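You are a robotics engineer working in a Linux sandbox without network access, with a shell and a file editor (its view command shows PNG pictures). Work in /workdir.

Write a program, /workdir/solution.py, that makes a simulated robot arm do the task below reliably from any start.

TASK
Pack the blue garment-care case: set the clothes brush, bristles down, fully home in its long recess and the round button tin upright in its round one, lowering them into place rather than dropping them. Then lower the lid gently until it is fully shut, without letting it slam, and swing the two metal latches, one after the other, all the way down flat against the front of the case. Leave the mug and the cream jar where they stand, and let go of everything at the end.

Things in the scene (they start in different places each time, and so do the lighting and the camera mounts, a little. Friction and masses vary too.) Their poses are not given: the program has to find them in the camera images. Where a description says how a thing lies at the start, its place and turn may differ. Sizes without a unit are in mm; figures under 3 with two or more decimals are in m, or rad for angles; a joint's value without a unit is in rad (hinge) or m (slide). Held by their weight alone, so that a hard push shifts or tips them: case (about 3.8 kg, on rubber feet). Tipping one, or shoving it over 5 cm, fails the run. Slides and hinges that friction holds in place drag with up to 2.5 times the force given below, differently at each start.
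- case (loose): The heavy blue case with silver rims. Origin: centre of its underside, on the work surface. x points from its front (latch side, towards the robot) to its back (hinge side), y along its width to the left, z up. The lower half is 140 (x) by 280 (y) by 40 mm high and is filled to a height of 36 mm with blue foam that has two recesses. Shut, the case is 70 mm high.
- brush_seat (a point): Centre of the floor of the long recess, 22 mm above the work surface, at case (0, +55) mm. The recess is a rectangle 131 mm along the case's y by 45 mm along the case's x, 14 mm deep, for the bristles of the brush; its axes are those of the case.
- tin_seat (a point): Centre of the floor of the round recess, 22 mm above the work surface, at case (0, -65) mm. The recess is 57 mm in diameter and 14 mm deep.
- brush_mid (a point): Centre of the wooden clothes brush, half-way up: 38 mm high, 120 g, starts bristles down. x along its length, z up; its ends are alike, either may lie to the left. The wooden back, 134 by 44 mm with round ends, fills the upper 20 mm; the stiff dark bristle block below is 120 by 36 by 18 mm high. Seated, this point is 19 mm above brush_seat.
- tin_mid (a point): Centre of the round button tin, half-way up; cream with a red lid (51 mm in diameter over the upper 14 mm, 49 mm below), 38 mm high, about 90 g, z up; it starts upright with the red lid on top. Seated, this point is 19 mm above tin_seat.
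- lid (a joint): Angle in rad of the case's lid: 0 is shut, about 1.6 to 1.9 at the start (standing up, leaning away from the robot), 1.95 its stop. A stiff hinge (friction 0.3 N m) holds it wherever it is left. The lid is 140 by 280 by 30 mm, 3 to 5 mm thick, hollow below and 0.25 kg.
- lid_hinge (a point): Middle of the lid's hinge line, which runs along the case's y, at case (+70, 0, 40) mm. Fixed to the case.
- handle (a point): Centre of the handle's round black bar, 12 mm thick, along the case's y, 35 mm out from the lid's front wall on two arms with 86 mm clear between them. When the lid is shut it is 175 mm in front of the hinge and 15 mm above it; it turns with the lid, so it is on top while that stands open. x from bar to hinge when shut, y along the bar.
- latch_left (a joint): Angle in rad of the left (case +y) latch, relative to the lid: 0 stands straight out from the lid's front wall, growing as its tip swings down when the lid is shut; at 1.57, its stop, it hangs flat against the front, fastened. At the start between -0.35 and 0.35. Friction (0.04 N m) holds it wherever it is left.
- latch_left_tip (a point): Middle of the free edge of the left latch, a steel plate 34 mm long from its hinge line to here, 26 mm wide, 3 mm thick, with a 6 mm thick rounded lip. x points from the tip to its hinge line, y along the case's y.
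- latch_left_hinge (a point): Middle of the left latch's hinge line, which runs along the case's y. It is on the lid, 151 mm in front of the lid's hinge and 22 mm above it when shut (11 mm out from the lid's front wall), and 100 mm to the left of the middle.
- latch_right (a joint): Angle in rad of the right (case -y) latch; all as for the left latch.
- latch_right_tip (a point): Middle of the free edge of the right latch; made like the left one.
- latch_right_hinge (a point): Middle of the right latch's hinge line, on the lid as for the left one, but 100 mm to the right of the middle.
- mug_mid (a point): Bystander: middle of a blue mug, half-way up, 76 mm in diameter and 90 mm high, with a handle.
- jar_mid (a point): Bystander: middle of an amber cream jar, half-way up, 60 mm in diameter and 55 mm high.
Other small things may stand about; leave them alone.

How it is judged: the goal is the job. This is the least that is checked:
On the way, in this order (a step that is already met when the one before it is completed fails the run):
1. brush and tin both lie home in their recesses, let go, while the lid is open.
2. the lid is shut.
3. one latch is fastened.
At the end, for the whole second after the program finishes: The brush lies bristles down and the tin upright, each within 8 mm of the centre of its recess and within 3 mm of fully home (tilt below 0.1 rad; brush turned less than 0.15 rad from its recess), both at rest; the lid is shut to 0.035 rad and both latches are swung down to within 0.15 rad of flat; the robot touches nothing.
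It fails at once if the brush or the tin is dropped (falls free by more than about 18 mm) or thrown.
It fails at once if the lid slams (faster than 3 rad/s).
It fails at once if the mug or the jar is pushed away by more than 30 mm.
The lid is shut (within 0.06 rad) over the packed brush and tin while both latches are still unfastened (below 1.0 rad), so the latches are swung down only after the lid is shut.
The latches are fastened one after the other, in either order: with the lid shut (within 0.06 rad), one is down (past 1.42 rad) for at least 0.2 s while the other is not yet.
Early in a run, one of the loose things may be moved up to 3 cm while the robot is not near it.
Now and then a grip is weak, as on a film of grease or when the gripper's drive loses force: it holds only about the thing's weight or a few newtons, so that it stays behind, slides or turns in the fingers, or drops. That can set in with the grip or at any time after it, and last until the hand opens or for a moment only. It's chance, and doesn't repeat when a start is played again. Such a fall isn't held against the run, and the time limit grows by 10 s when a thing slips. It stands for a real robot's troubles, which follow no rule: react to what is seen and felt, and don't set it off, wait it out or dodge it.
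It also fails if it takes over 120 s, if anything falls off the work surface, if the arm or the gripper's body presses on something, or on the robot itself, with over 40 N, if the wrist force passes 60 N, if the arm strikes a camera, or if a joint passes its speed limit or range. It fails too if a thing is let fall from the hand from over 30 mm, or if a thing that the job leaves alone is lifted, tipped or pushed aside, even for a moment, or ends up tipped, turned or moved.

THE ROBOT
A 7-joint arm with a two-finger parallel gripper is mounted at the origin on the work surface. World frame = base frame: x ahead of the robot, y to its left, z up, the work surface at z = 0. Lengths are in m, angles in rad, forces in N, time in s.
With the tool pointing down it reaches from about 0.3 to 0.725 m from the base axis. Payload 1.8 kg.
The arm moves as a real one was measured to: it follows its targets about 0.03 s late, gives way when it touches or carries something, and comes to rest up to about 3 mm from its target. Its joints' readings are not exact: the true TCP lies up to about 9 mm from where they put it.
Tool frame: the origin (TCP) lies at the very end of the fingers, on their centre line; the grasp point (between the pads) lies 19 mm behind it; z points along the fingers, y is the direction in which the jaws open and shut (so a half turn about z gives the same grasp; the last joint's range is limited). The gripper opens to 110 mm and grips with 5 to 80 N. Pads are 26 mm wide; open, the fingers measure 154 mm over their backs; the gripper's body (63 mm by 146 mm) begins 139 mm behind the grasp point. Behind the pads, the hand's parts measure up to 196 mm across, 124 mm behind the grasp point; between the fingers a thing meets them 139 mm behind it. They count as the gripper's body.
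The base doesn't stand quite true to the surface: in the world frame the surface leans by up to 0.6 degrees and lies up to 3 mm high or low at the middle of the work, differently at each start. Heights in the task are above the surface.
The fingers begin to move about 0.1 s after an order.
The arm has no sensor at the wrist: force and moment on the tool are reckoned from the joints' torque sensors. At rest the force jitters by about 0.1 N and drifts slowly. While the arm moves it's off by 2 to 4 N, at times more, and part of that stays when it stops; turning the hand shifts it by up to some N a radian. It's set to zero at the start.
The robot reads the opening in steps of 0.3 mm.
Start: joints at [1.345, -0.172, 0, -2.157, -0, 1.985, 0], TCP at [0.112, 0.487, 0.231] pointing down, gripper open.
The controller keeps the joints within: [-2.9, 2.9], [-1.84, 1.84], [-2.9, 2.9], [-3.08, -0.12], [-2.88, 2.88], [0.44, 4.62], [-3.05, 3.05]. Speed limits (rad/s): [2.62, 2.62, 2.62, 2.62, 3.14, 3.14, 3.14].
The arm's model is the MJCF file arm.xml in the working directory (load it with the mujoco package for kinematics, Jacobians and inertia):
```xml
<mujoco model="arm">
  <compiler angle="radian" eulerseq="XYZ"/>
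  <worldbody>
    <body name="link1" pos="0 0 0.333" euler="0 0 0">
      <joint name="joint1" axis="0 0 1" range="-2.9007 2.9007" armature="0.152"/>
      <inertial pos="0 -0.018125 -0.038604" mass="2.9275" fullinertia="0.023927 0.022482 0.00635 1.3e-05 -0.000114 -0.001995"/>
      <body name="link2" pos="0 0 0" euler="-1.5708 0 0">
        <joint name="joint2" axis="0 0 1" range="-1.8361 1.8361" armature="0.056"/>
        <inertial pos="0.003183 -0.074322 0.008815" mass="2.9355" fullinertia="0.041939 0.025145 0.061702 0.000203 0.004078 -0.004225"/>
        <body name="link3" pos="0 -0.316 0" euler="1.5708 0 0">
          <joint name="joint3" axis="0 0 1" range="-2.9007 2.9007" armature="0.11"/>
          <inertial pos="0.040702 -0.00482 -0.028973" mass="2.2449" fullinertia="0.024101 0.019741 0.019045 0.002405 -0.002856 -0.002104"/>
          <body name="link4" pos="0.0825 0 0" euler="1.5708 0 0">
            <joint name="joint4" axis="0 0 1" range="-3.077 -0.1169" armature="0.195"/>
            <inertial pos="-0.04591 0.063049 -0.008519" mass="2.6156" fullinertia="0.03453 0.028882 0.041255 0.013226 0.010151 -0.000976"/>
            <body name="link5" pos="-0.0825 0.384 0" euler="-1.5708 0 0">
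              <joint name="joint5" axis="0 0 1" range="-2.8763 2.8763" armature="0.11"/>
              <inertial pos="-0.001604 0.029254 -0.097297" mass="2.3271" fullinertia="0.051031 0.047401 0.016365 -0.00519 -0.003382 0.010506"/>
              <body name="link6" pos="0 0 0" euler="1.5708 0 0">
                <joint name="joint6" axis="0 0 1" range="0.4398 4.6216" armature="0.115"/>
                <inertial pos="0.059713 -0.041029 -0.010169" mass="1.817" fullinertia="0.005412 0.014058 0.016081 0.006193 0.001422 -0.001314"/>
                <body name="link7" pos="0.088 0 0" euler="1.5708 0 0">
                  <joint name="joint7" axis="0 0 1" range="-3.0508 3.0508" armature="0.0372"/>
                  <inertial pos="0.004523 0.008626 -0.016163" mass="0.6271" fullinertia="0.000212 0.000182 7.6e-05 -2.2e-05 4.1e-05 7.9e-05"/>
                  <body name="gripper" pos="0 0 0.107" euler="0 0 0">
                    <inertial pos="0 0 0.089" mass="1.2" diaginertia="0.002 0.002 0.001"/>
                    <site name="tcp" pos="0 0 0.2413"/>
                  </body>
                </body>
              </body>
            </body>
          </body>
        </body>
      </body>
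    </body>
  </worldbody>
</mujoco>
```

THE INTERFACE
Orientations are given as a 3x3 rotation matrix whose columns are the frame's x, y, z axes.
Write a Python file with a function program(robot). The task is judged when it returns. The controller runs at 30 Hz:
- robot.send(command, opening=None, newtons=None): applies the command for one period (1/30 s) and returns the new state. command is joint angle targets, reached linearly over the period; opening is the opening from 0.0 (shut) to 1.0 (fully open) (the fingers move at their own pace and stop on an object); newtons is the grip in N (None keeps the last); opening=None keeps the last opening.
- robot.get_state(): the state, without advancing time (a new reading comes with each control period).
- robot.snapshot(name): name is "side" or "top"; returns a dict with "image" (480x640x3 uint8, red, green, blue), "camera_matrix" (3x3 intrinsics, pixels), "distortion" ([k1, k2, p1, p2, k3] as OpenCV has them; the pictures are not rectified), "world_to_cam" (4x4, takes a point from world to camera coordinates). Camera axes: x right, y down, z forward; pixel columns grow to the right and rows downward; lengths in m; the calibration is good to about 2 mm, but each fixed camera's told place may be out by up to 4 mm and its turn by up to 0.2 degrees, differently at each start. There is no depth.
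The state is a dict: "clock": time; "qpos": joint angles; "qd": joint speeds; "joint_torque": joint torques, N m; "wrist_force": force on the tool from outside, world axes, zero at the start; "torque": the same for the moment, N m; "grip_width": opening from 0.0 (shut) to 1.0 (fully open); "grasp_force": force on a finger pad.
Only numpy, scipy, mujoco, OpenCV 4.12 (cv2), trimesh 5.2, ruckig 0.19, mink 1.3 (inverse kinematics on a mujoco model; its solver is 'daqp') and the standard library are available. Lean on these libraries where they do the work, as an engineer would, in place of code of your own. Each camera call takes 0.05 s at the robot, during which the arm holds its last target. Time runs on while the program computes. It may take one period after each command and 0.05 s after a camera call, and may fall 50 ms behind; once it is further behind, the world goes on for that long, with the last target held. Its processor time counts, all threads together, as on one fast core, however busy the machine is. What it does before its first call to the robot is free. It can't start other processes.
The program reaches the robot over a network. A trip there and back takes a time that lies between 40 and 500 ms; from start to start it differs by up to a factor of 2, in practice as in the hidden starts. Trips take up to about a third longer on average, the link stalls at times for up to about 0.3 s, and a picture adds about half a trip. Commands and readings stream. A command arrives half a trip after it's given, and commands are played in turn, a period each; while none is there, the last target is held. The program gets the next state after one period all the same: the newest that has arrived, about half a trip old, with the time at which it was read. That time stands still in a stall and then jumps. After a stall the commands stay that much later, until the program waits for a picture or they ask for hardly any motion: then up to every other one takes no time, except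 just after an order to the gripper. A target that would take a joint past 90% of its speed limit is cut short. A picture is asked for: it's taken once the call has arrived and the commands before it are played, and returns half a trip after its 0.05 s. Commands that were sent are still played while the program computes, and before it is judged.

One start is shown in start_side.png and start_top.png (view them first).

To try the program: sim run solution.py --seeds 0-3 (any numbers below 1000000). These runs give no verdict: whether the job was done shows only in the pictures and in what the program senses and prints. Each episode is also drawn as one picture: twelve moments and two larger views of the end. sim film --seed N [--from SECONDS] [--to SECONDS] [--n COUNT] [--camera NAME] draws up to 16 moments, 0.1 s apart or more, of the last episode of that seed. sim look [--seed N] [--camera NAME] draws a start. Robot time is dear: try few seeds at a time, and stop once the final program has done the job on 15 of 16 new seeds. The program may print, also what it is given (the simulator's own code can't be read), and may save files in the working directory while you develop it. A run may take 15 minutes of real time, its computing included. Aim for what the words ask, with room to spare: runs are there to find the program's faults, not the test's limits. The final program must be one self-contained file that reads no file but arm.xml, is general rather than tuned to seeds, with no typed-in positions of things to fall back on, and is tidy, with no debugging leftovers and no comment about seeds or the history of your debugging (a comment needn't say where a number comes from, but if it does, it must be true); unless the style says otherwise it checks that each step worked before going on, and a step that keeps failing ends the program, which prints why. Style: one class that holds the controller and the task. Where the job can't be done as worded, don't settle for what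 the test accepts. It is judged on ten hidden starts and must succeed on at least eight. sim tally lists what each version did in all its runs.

View /workdir/start_side.png

View /workdir/start_top.png

```bash
cd /workdir; ls -la; sim --help; nproc; python -V
```

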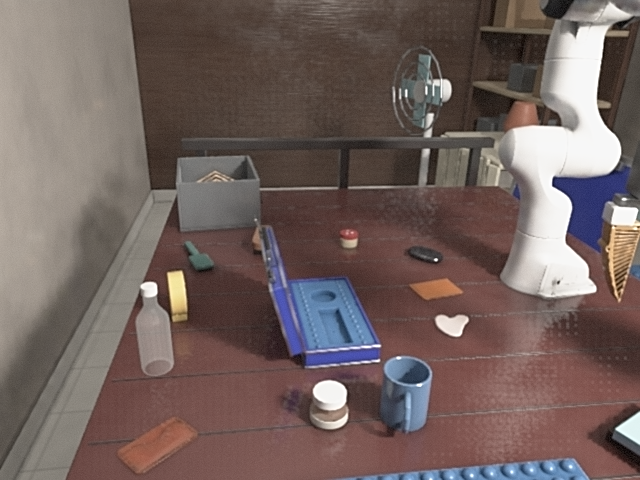

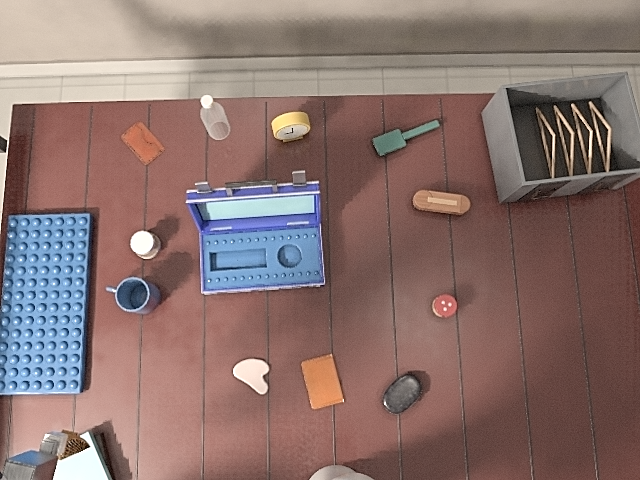

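```text
total 920
drwxr-xr-x  3 agent agent   4096 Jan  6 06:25 .
drwxr-xr-x 23 root  root    4096 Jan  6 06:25 ..
-rw-r--r--  1 agent agent   2515 Jan  1  1970 arm.xml
drwxr-xr-x  2 agent agent   4096 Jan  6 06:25 pics
-rw-r--r--  1 agent agent 442902 Jan  1  1970 start_side.png
-rw-r--r--  1 agent agent 476715 Jan  1  1970 start_top.png
usage: sim [-h] {run,look,film,tally} ...

positional arguments:
  {run,look,film,tally}

options:
  -h, --help            show this help message and exit
4
Python 3.13.15
```

```bash
cd /workdir; for c in run look film tally; do sim $c --help; done; ls pics; sim look --seed 1; sim tally; python -c "import matplotlib; print(matplotlib.__version__)"; pip list 2>/dev/null
```

```text
usage: sim run [-h] [--seeds SEEDS] [--film] program

positional arguments:
  program

options:
  -h, --help     show this help message and exit
  --seeds SEEDS
  --film
usage: sim look [-h] [--seed SEED] [--camera CAMERA]

options:
  -h, --help       show this help message and exit
  --seed SEED
  --camera CAMERA
usage: sim film [-h] [--seed SEED] [--from START] [--to STOP] [--n N]
                [--camera CAMERA]

options:
  -h, --help       show this help message and exit
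  --seed SEED
  --from START
  --to STOP
  --n N
  --camera CAMERA
usage: sim tally [-h] [program]

positional arguments:
  program

options:
  -h, --help  show this help message and exit
picture: /workdir/pics/look_1.png
no runs yet
Traceback (most recent call last):
  File "<string>", line 1, in <module>
    import matplotlib; print(matplotlib.__version__)
    ^^^^^^^^^^^^^^^^^
ModuleNotFoundError: No module named 'matplotlib'
```

View /workdir/pics/look_1.png

```bash
cd /workdir; for s in 2 3 4 5 6 7; do sim look --seed $s; done; sim look --seed 1 --camera top; ls pics; python -c "
import cv2,glob
for f in sorted(glob.glob('pics/*')): print(f,cv2.imread(f).shape)"
```

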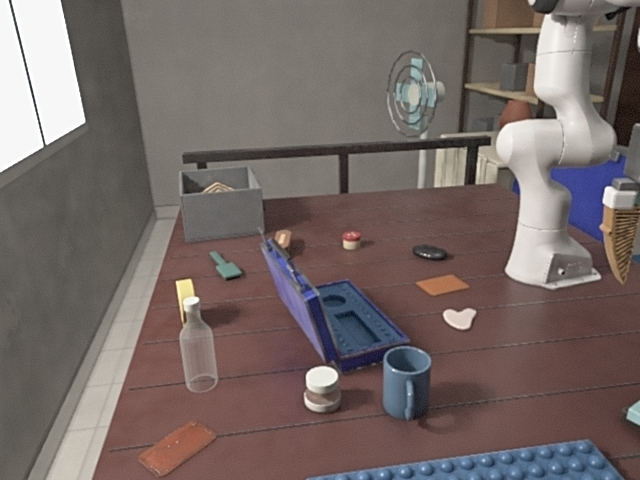

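```text
picture: /workdir/pics/look_2.png
picture: /workdir/pics/look_3.png
picture: /workdir/pics/look_4.png
picture: /workdir/pics/look_5.png
picture: /workdir/pics/look_6.png
picture: /workdir/pics/look_7.png
picture: /workdir/pics/look_8.png
look_1.png
look_2.png
look_3.png
look_4.png
look_5.png
look_6.png
look_7.png
look_8.png
pics/look_1.png (480, 640, 3)
pics/look_2.png (480, 640, 3)
pics/look_3.png (480, 640, 3)
pics/look_4.png (480, 640, 3)
pics/look_5.png (480, 640, 3)
pics/look_6.png (480, 640, 3)
pics/look_7.png (480, 640, 3)
pics/look_8.png (480, 640, 3)
```

```bash
cd /workdir; for s in 2 3 4 5 6 7 8 9 10 11 12; do sim look --seed $s --camera top; done; python -c "
import cv2,numpy as np
ims=[cv2.imread(f'pics/look_{i}.png') for i in range(8,20)]
cv2.imwrite('m.png',np.vstack([np.hstack(ims[i*3:i*3+3]) for i in range(4)]))
ims=[cv2.imread(f'pics/look_{i}.png') for i in range(2,8)]
cv2.imwrite('m2.png',np.vstack([np.hstack(ims[i*3:i*3+3]) for i in range(2)]))"
```

View /workdir/m.png

View /workdir/m2.png

```text
picture: /workdir/pics/look_9.png
picture: /workdir/pics/look_10.png
picture: /workdir/pics/look_11.png
picture: /workdir/pics/look_12.png
picture: /workdir/pics/look_13.png
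picture: /workdir/pics/look_14.png
picture: /workdir/pics/look_15.png
picture: /workdir/pics/look_16.png
picture: /workdir/pics/look_17.png
picture: /workdir/pics/look_18.png
picture: /workdir/pics/look_19.png
```

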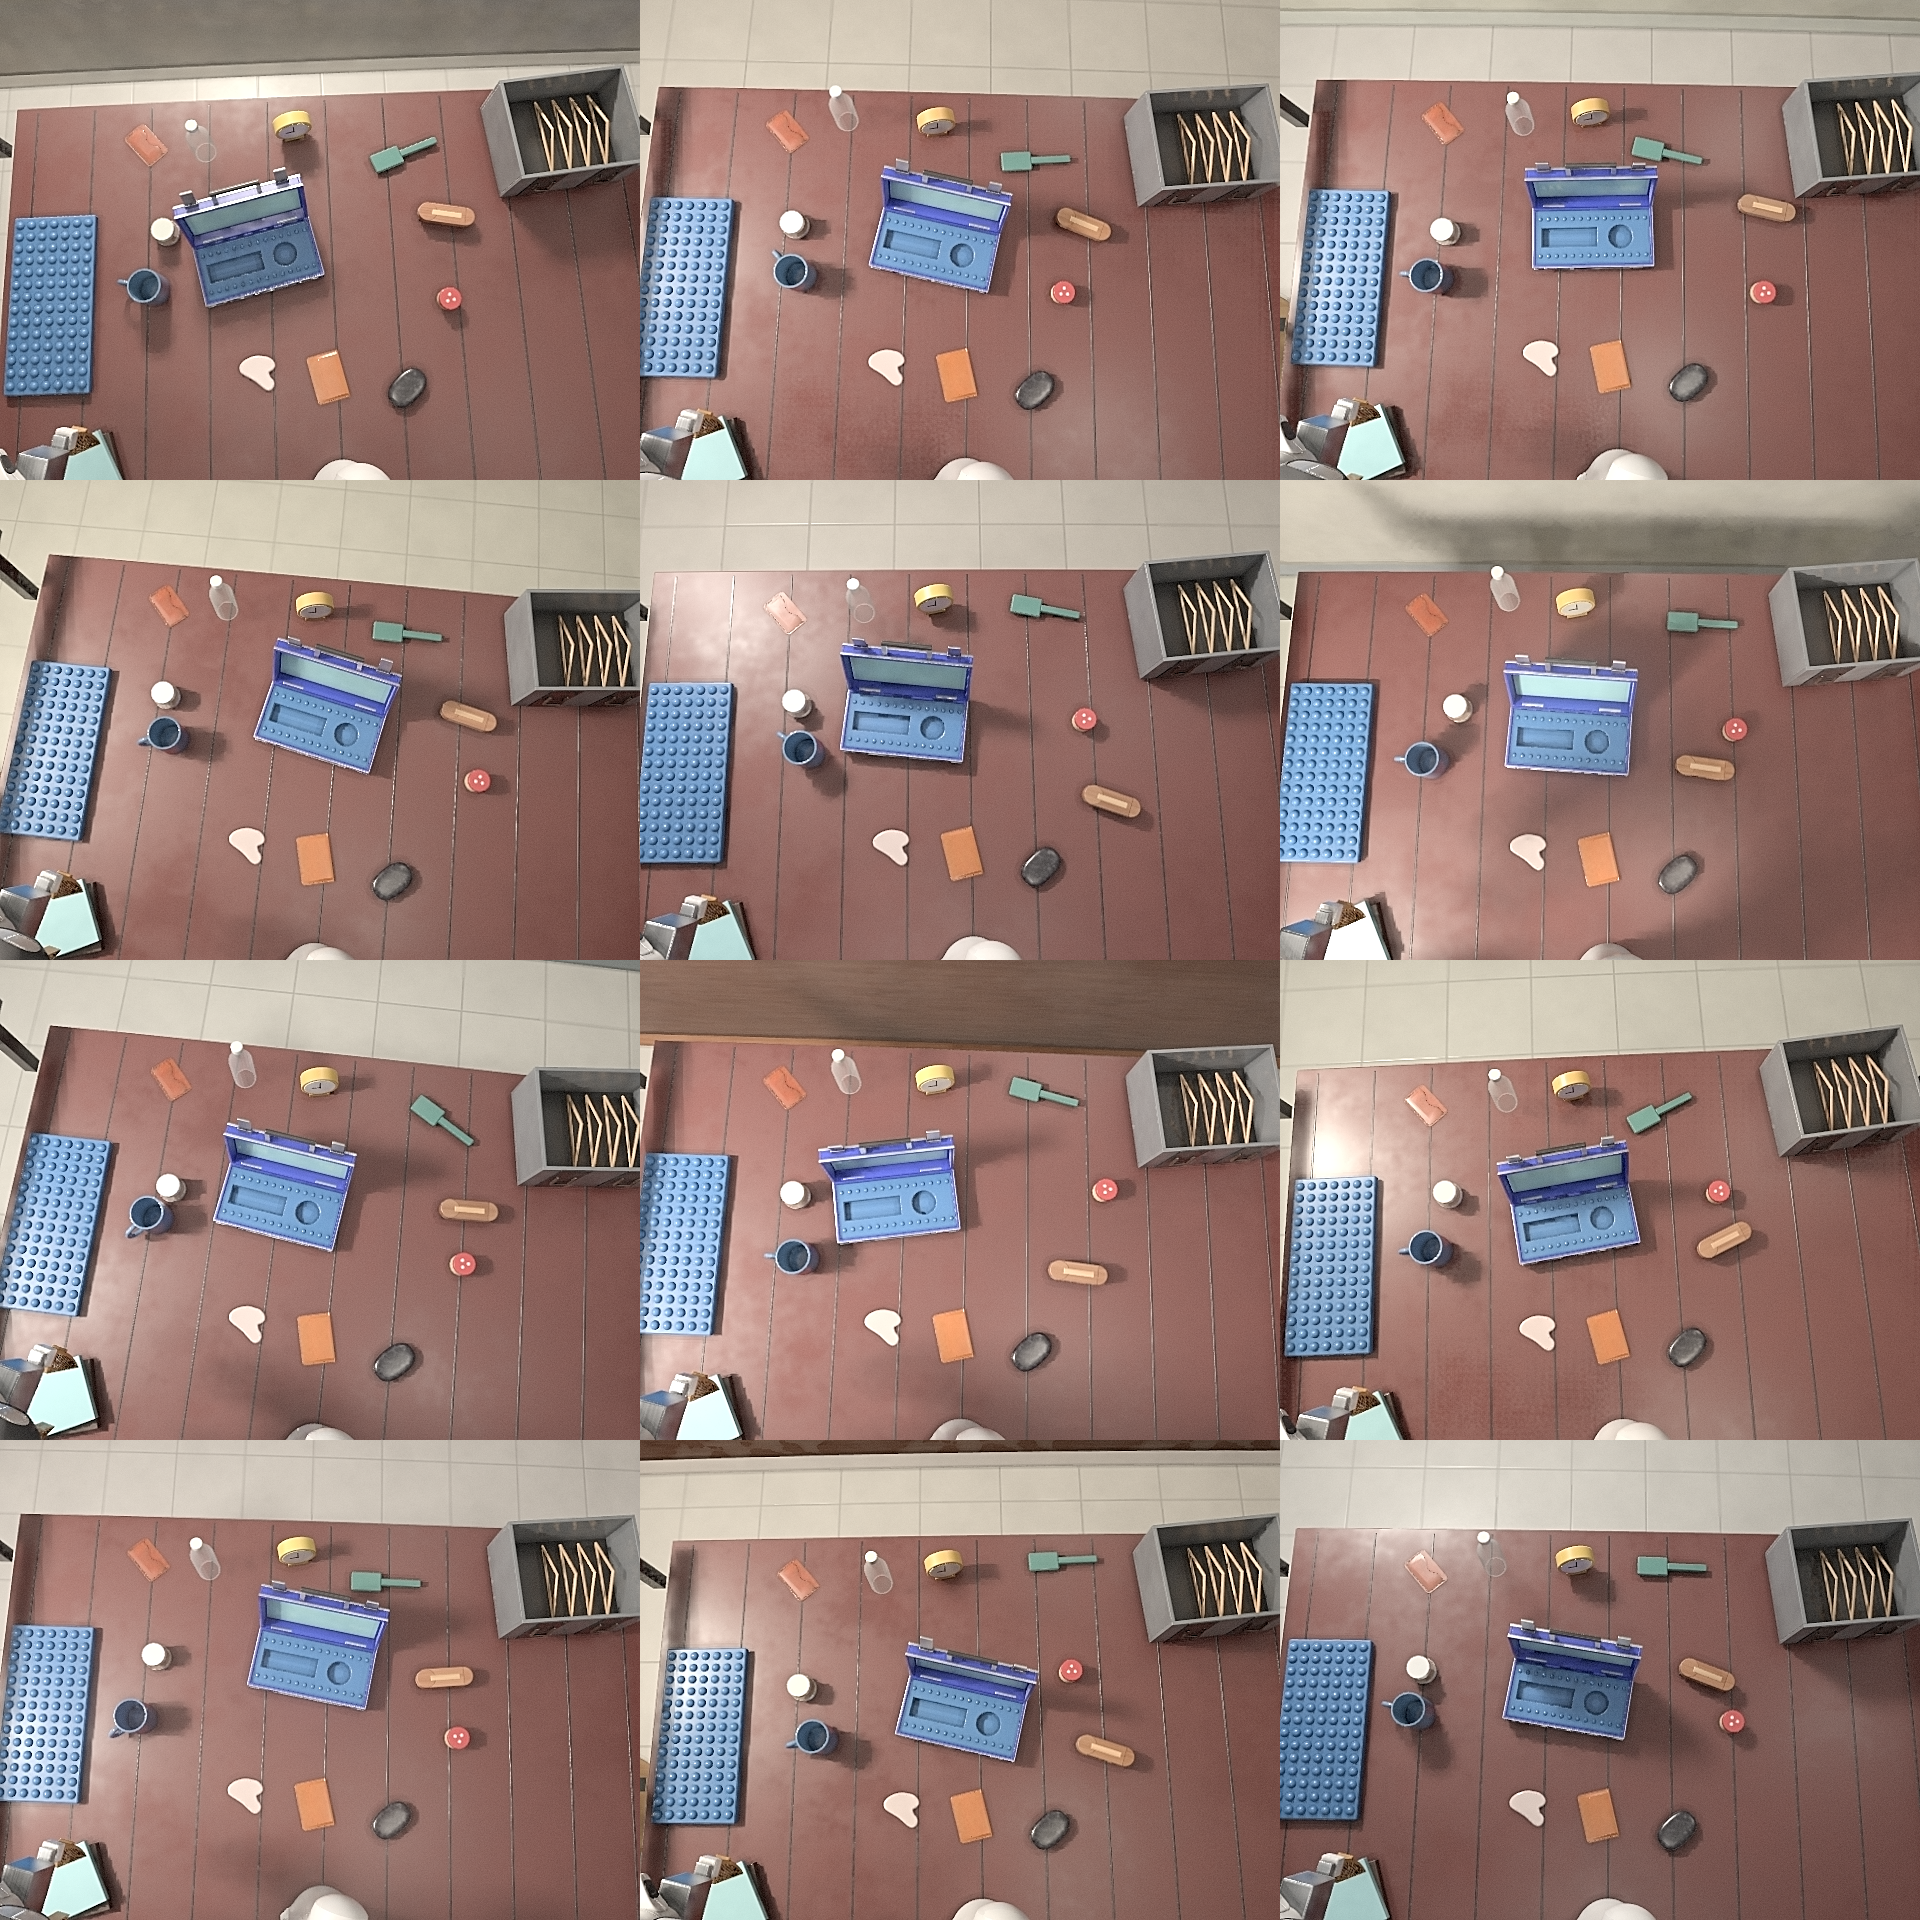

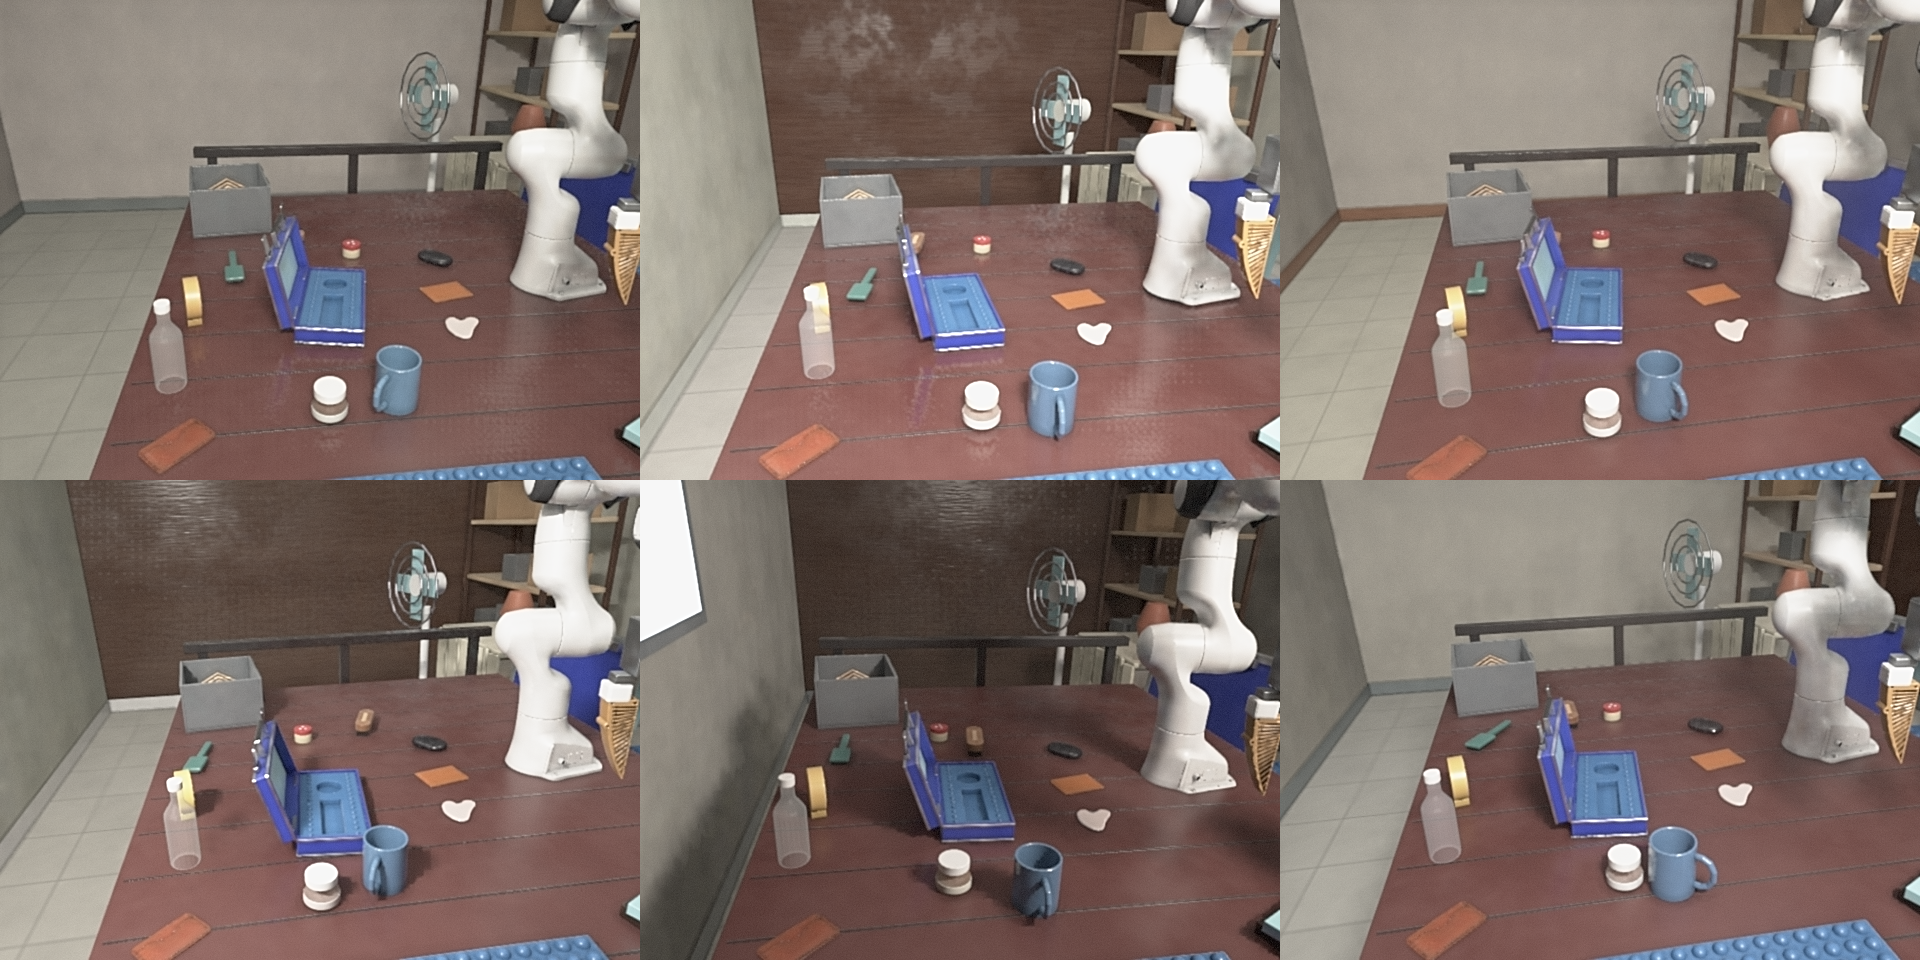

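```bash
cd /workdir; mkdir -p data; cat > cap.py <<'E'
import pickle,time,numpy as np
def program(robot):
    s=robot.get_state(); d={}
    for n in('top','side'):
        d[n]=robot.snapshot(n)
    print(s, robot.get_state()['clock'])
    for n in d:
        print(n,d[n]['camera_matrix'],d[n]['distortion'],np.linalg.inv(d[n]['world_to_cam']).round(3))
    pickle.dump(d,open('data/cap_%d.pkl'%(time.time()*1000),'wb'))
E
time sim run cap.py --seeds 0-1; sim run cap.py --seeds 2-11 >/dev/null; ls data pics
```

```text
seed 0: ran (1.92 s)
  peaks (forces smoothed over 0.04 s; joint_speed as a share of its limit): {'wrist_N': 0.03, 'joint_speed': 0.0}
  printed:
    {'clock': 0.0, 'qpos': array([ 1.34476297e+00, -1.72711794e-01, -1.31701184e-05, -2.15958752e+00,
           -9.76818603e-05,  1.98583809e+00,  3.67334223e-06]), 'qd': array([-0.00214234, -0.0013753 , -0.00210962, -0.00080546,  0.00083546,
            0.00358961,  0.00036053]), 'joint_torque': array([  0.04074166, -27.6883646 ,  -0.07763236,  25.97247303,
             0.73889138,   2.83961782,   0.11870523]), 'wrist_force': array([0., 0., 0.]), 'torque': array([-0.00229176, -0.0014824 , -0.00344717]), 'grasp_force': 0.0, 'grip_width': 1.000579185520362} 0.5333
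    top [[543.02944068   0.         313.58281782]
     [  0.         543.02944068 238.21942338]
     [  0.           0.           1.        ]] [-0.03623419  0.          0.          0.          0.        ] [[-0.006 -0.981  0.194  0.328]
     [-1.     0.006  0.002  0.033]
     [-0.004 -0.194 -0.981  1.271]
     [ 0.     0.     0.     1.   ]]
    side [[519.06217441   0.         323.97400716]
     [  0.         519.06217441 242.79523849]
     [  0.           0.           1.        ]] [0.03026544 0.         0.         0.         0.        ] [[-0.99   0.034 -0.135  0.708]
     [ 0.138  0.372 -0.918  1.089]
     [ 0.019 -0.927 -0.374  0.578]
     [ 0.     0.     0.     1.   ]]
seed 1: ran (2.03 s)
  peaks (forces smoothed over 0.04 s; joint_speed as a share of its limit): {'wrist_N': 0.03, 'joint_speed': 0.0}
  printed:
    {'clock': 0.0, 'qpos': array([ 1.34481113e+00, -1.72705368e-01, -1.01451707e-05, -2.15958482e+00,
           -1.04244181e-04,  1.98584156e+00, -8.83129693e-07]), 'qd': array([-0.00193997, -0.0002933 ,  0.00239849,  0.00169254,  0.00122427,
            0.00189409,  0.00104161]), 'joint_torque': array([ -0.16145063, -27.41865999,  -0.29280197,  26.07323909,
             0.76885016,   2.88003421,   0.12156857]), 'wrist_force': array([0., 0., 0.]), 'torque': array([ 0.0034017 , -0.00778294,  0.00230266]), 'grasp_force': 0.0, 'grip_width': 1.000579185520362} 0.6
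    top [[543.02944068   0.         313.58281782]
     [  0.         543.02944068 238.21942338]
     [  0.           0.           1.        ]] [-0.03623419  0.          0.          0.          0.        ] [[-0.042 -0.98   0.193  0.322]
     [-0.999  0.042 -0.002  0.05 ]
     [-0.006 -0.193 -0.981  1.293]
     [ 0.     0.     0.     1.   ]]
    side [[519.06217441   0.         323.97400716]
     [  0.         519.06217441 242.79523849]
     [  0.           0.           1.        ]] [0.03026544 0.         0.         0.         0.        ] [[-0.988  0.071 -0.14   0.711]
     [ 0.157  0.369 -0.916  1.108]
     [-0.014 -0.927 -0.376  0.583]
     [ 0.     0.     0.     1.   ]]
2 run
data:
cap_1799216899512.pkl
cap_1799216900929.pkl
cap_1799216911787.pkl
cap_1799216912689.pkl
cap_1799216912804.pkl
cap_1799216914086.pkl
cap_1799216924698.pkl
cap_1799216926664.pkl
cap_1799216927059.pkl
cap_1799216928946.pkl
cap_1799216936384.pkl
cap_1799216938006.pkl

pics:
look_1.png
look_10.png
look_11.png
look_12.png
look_13.png
look_14.png
look_15.png
look_16.png
look_17.png
look_18.png
look_19.png
look_2.png
look_3.png
look_4.png
look_5.png
look_6.png
look_7.png
look_8.png
look_9.png

real	0m11.353s
user	0m0.058s
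sys	0m0.024s
```

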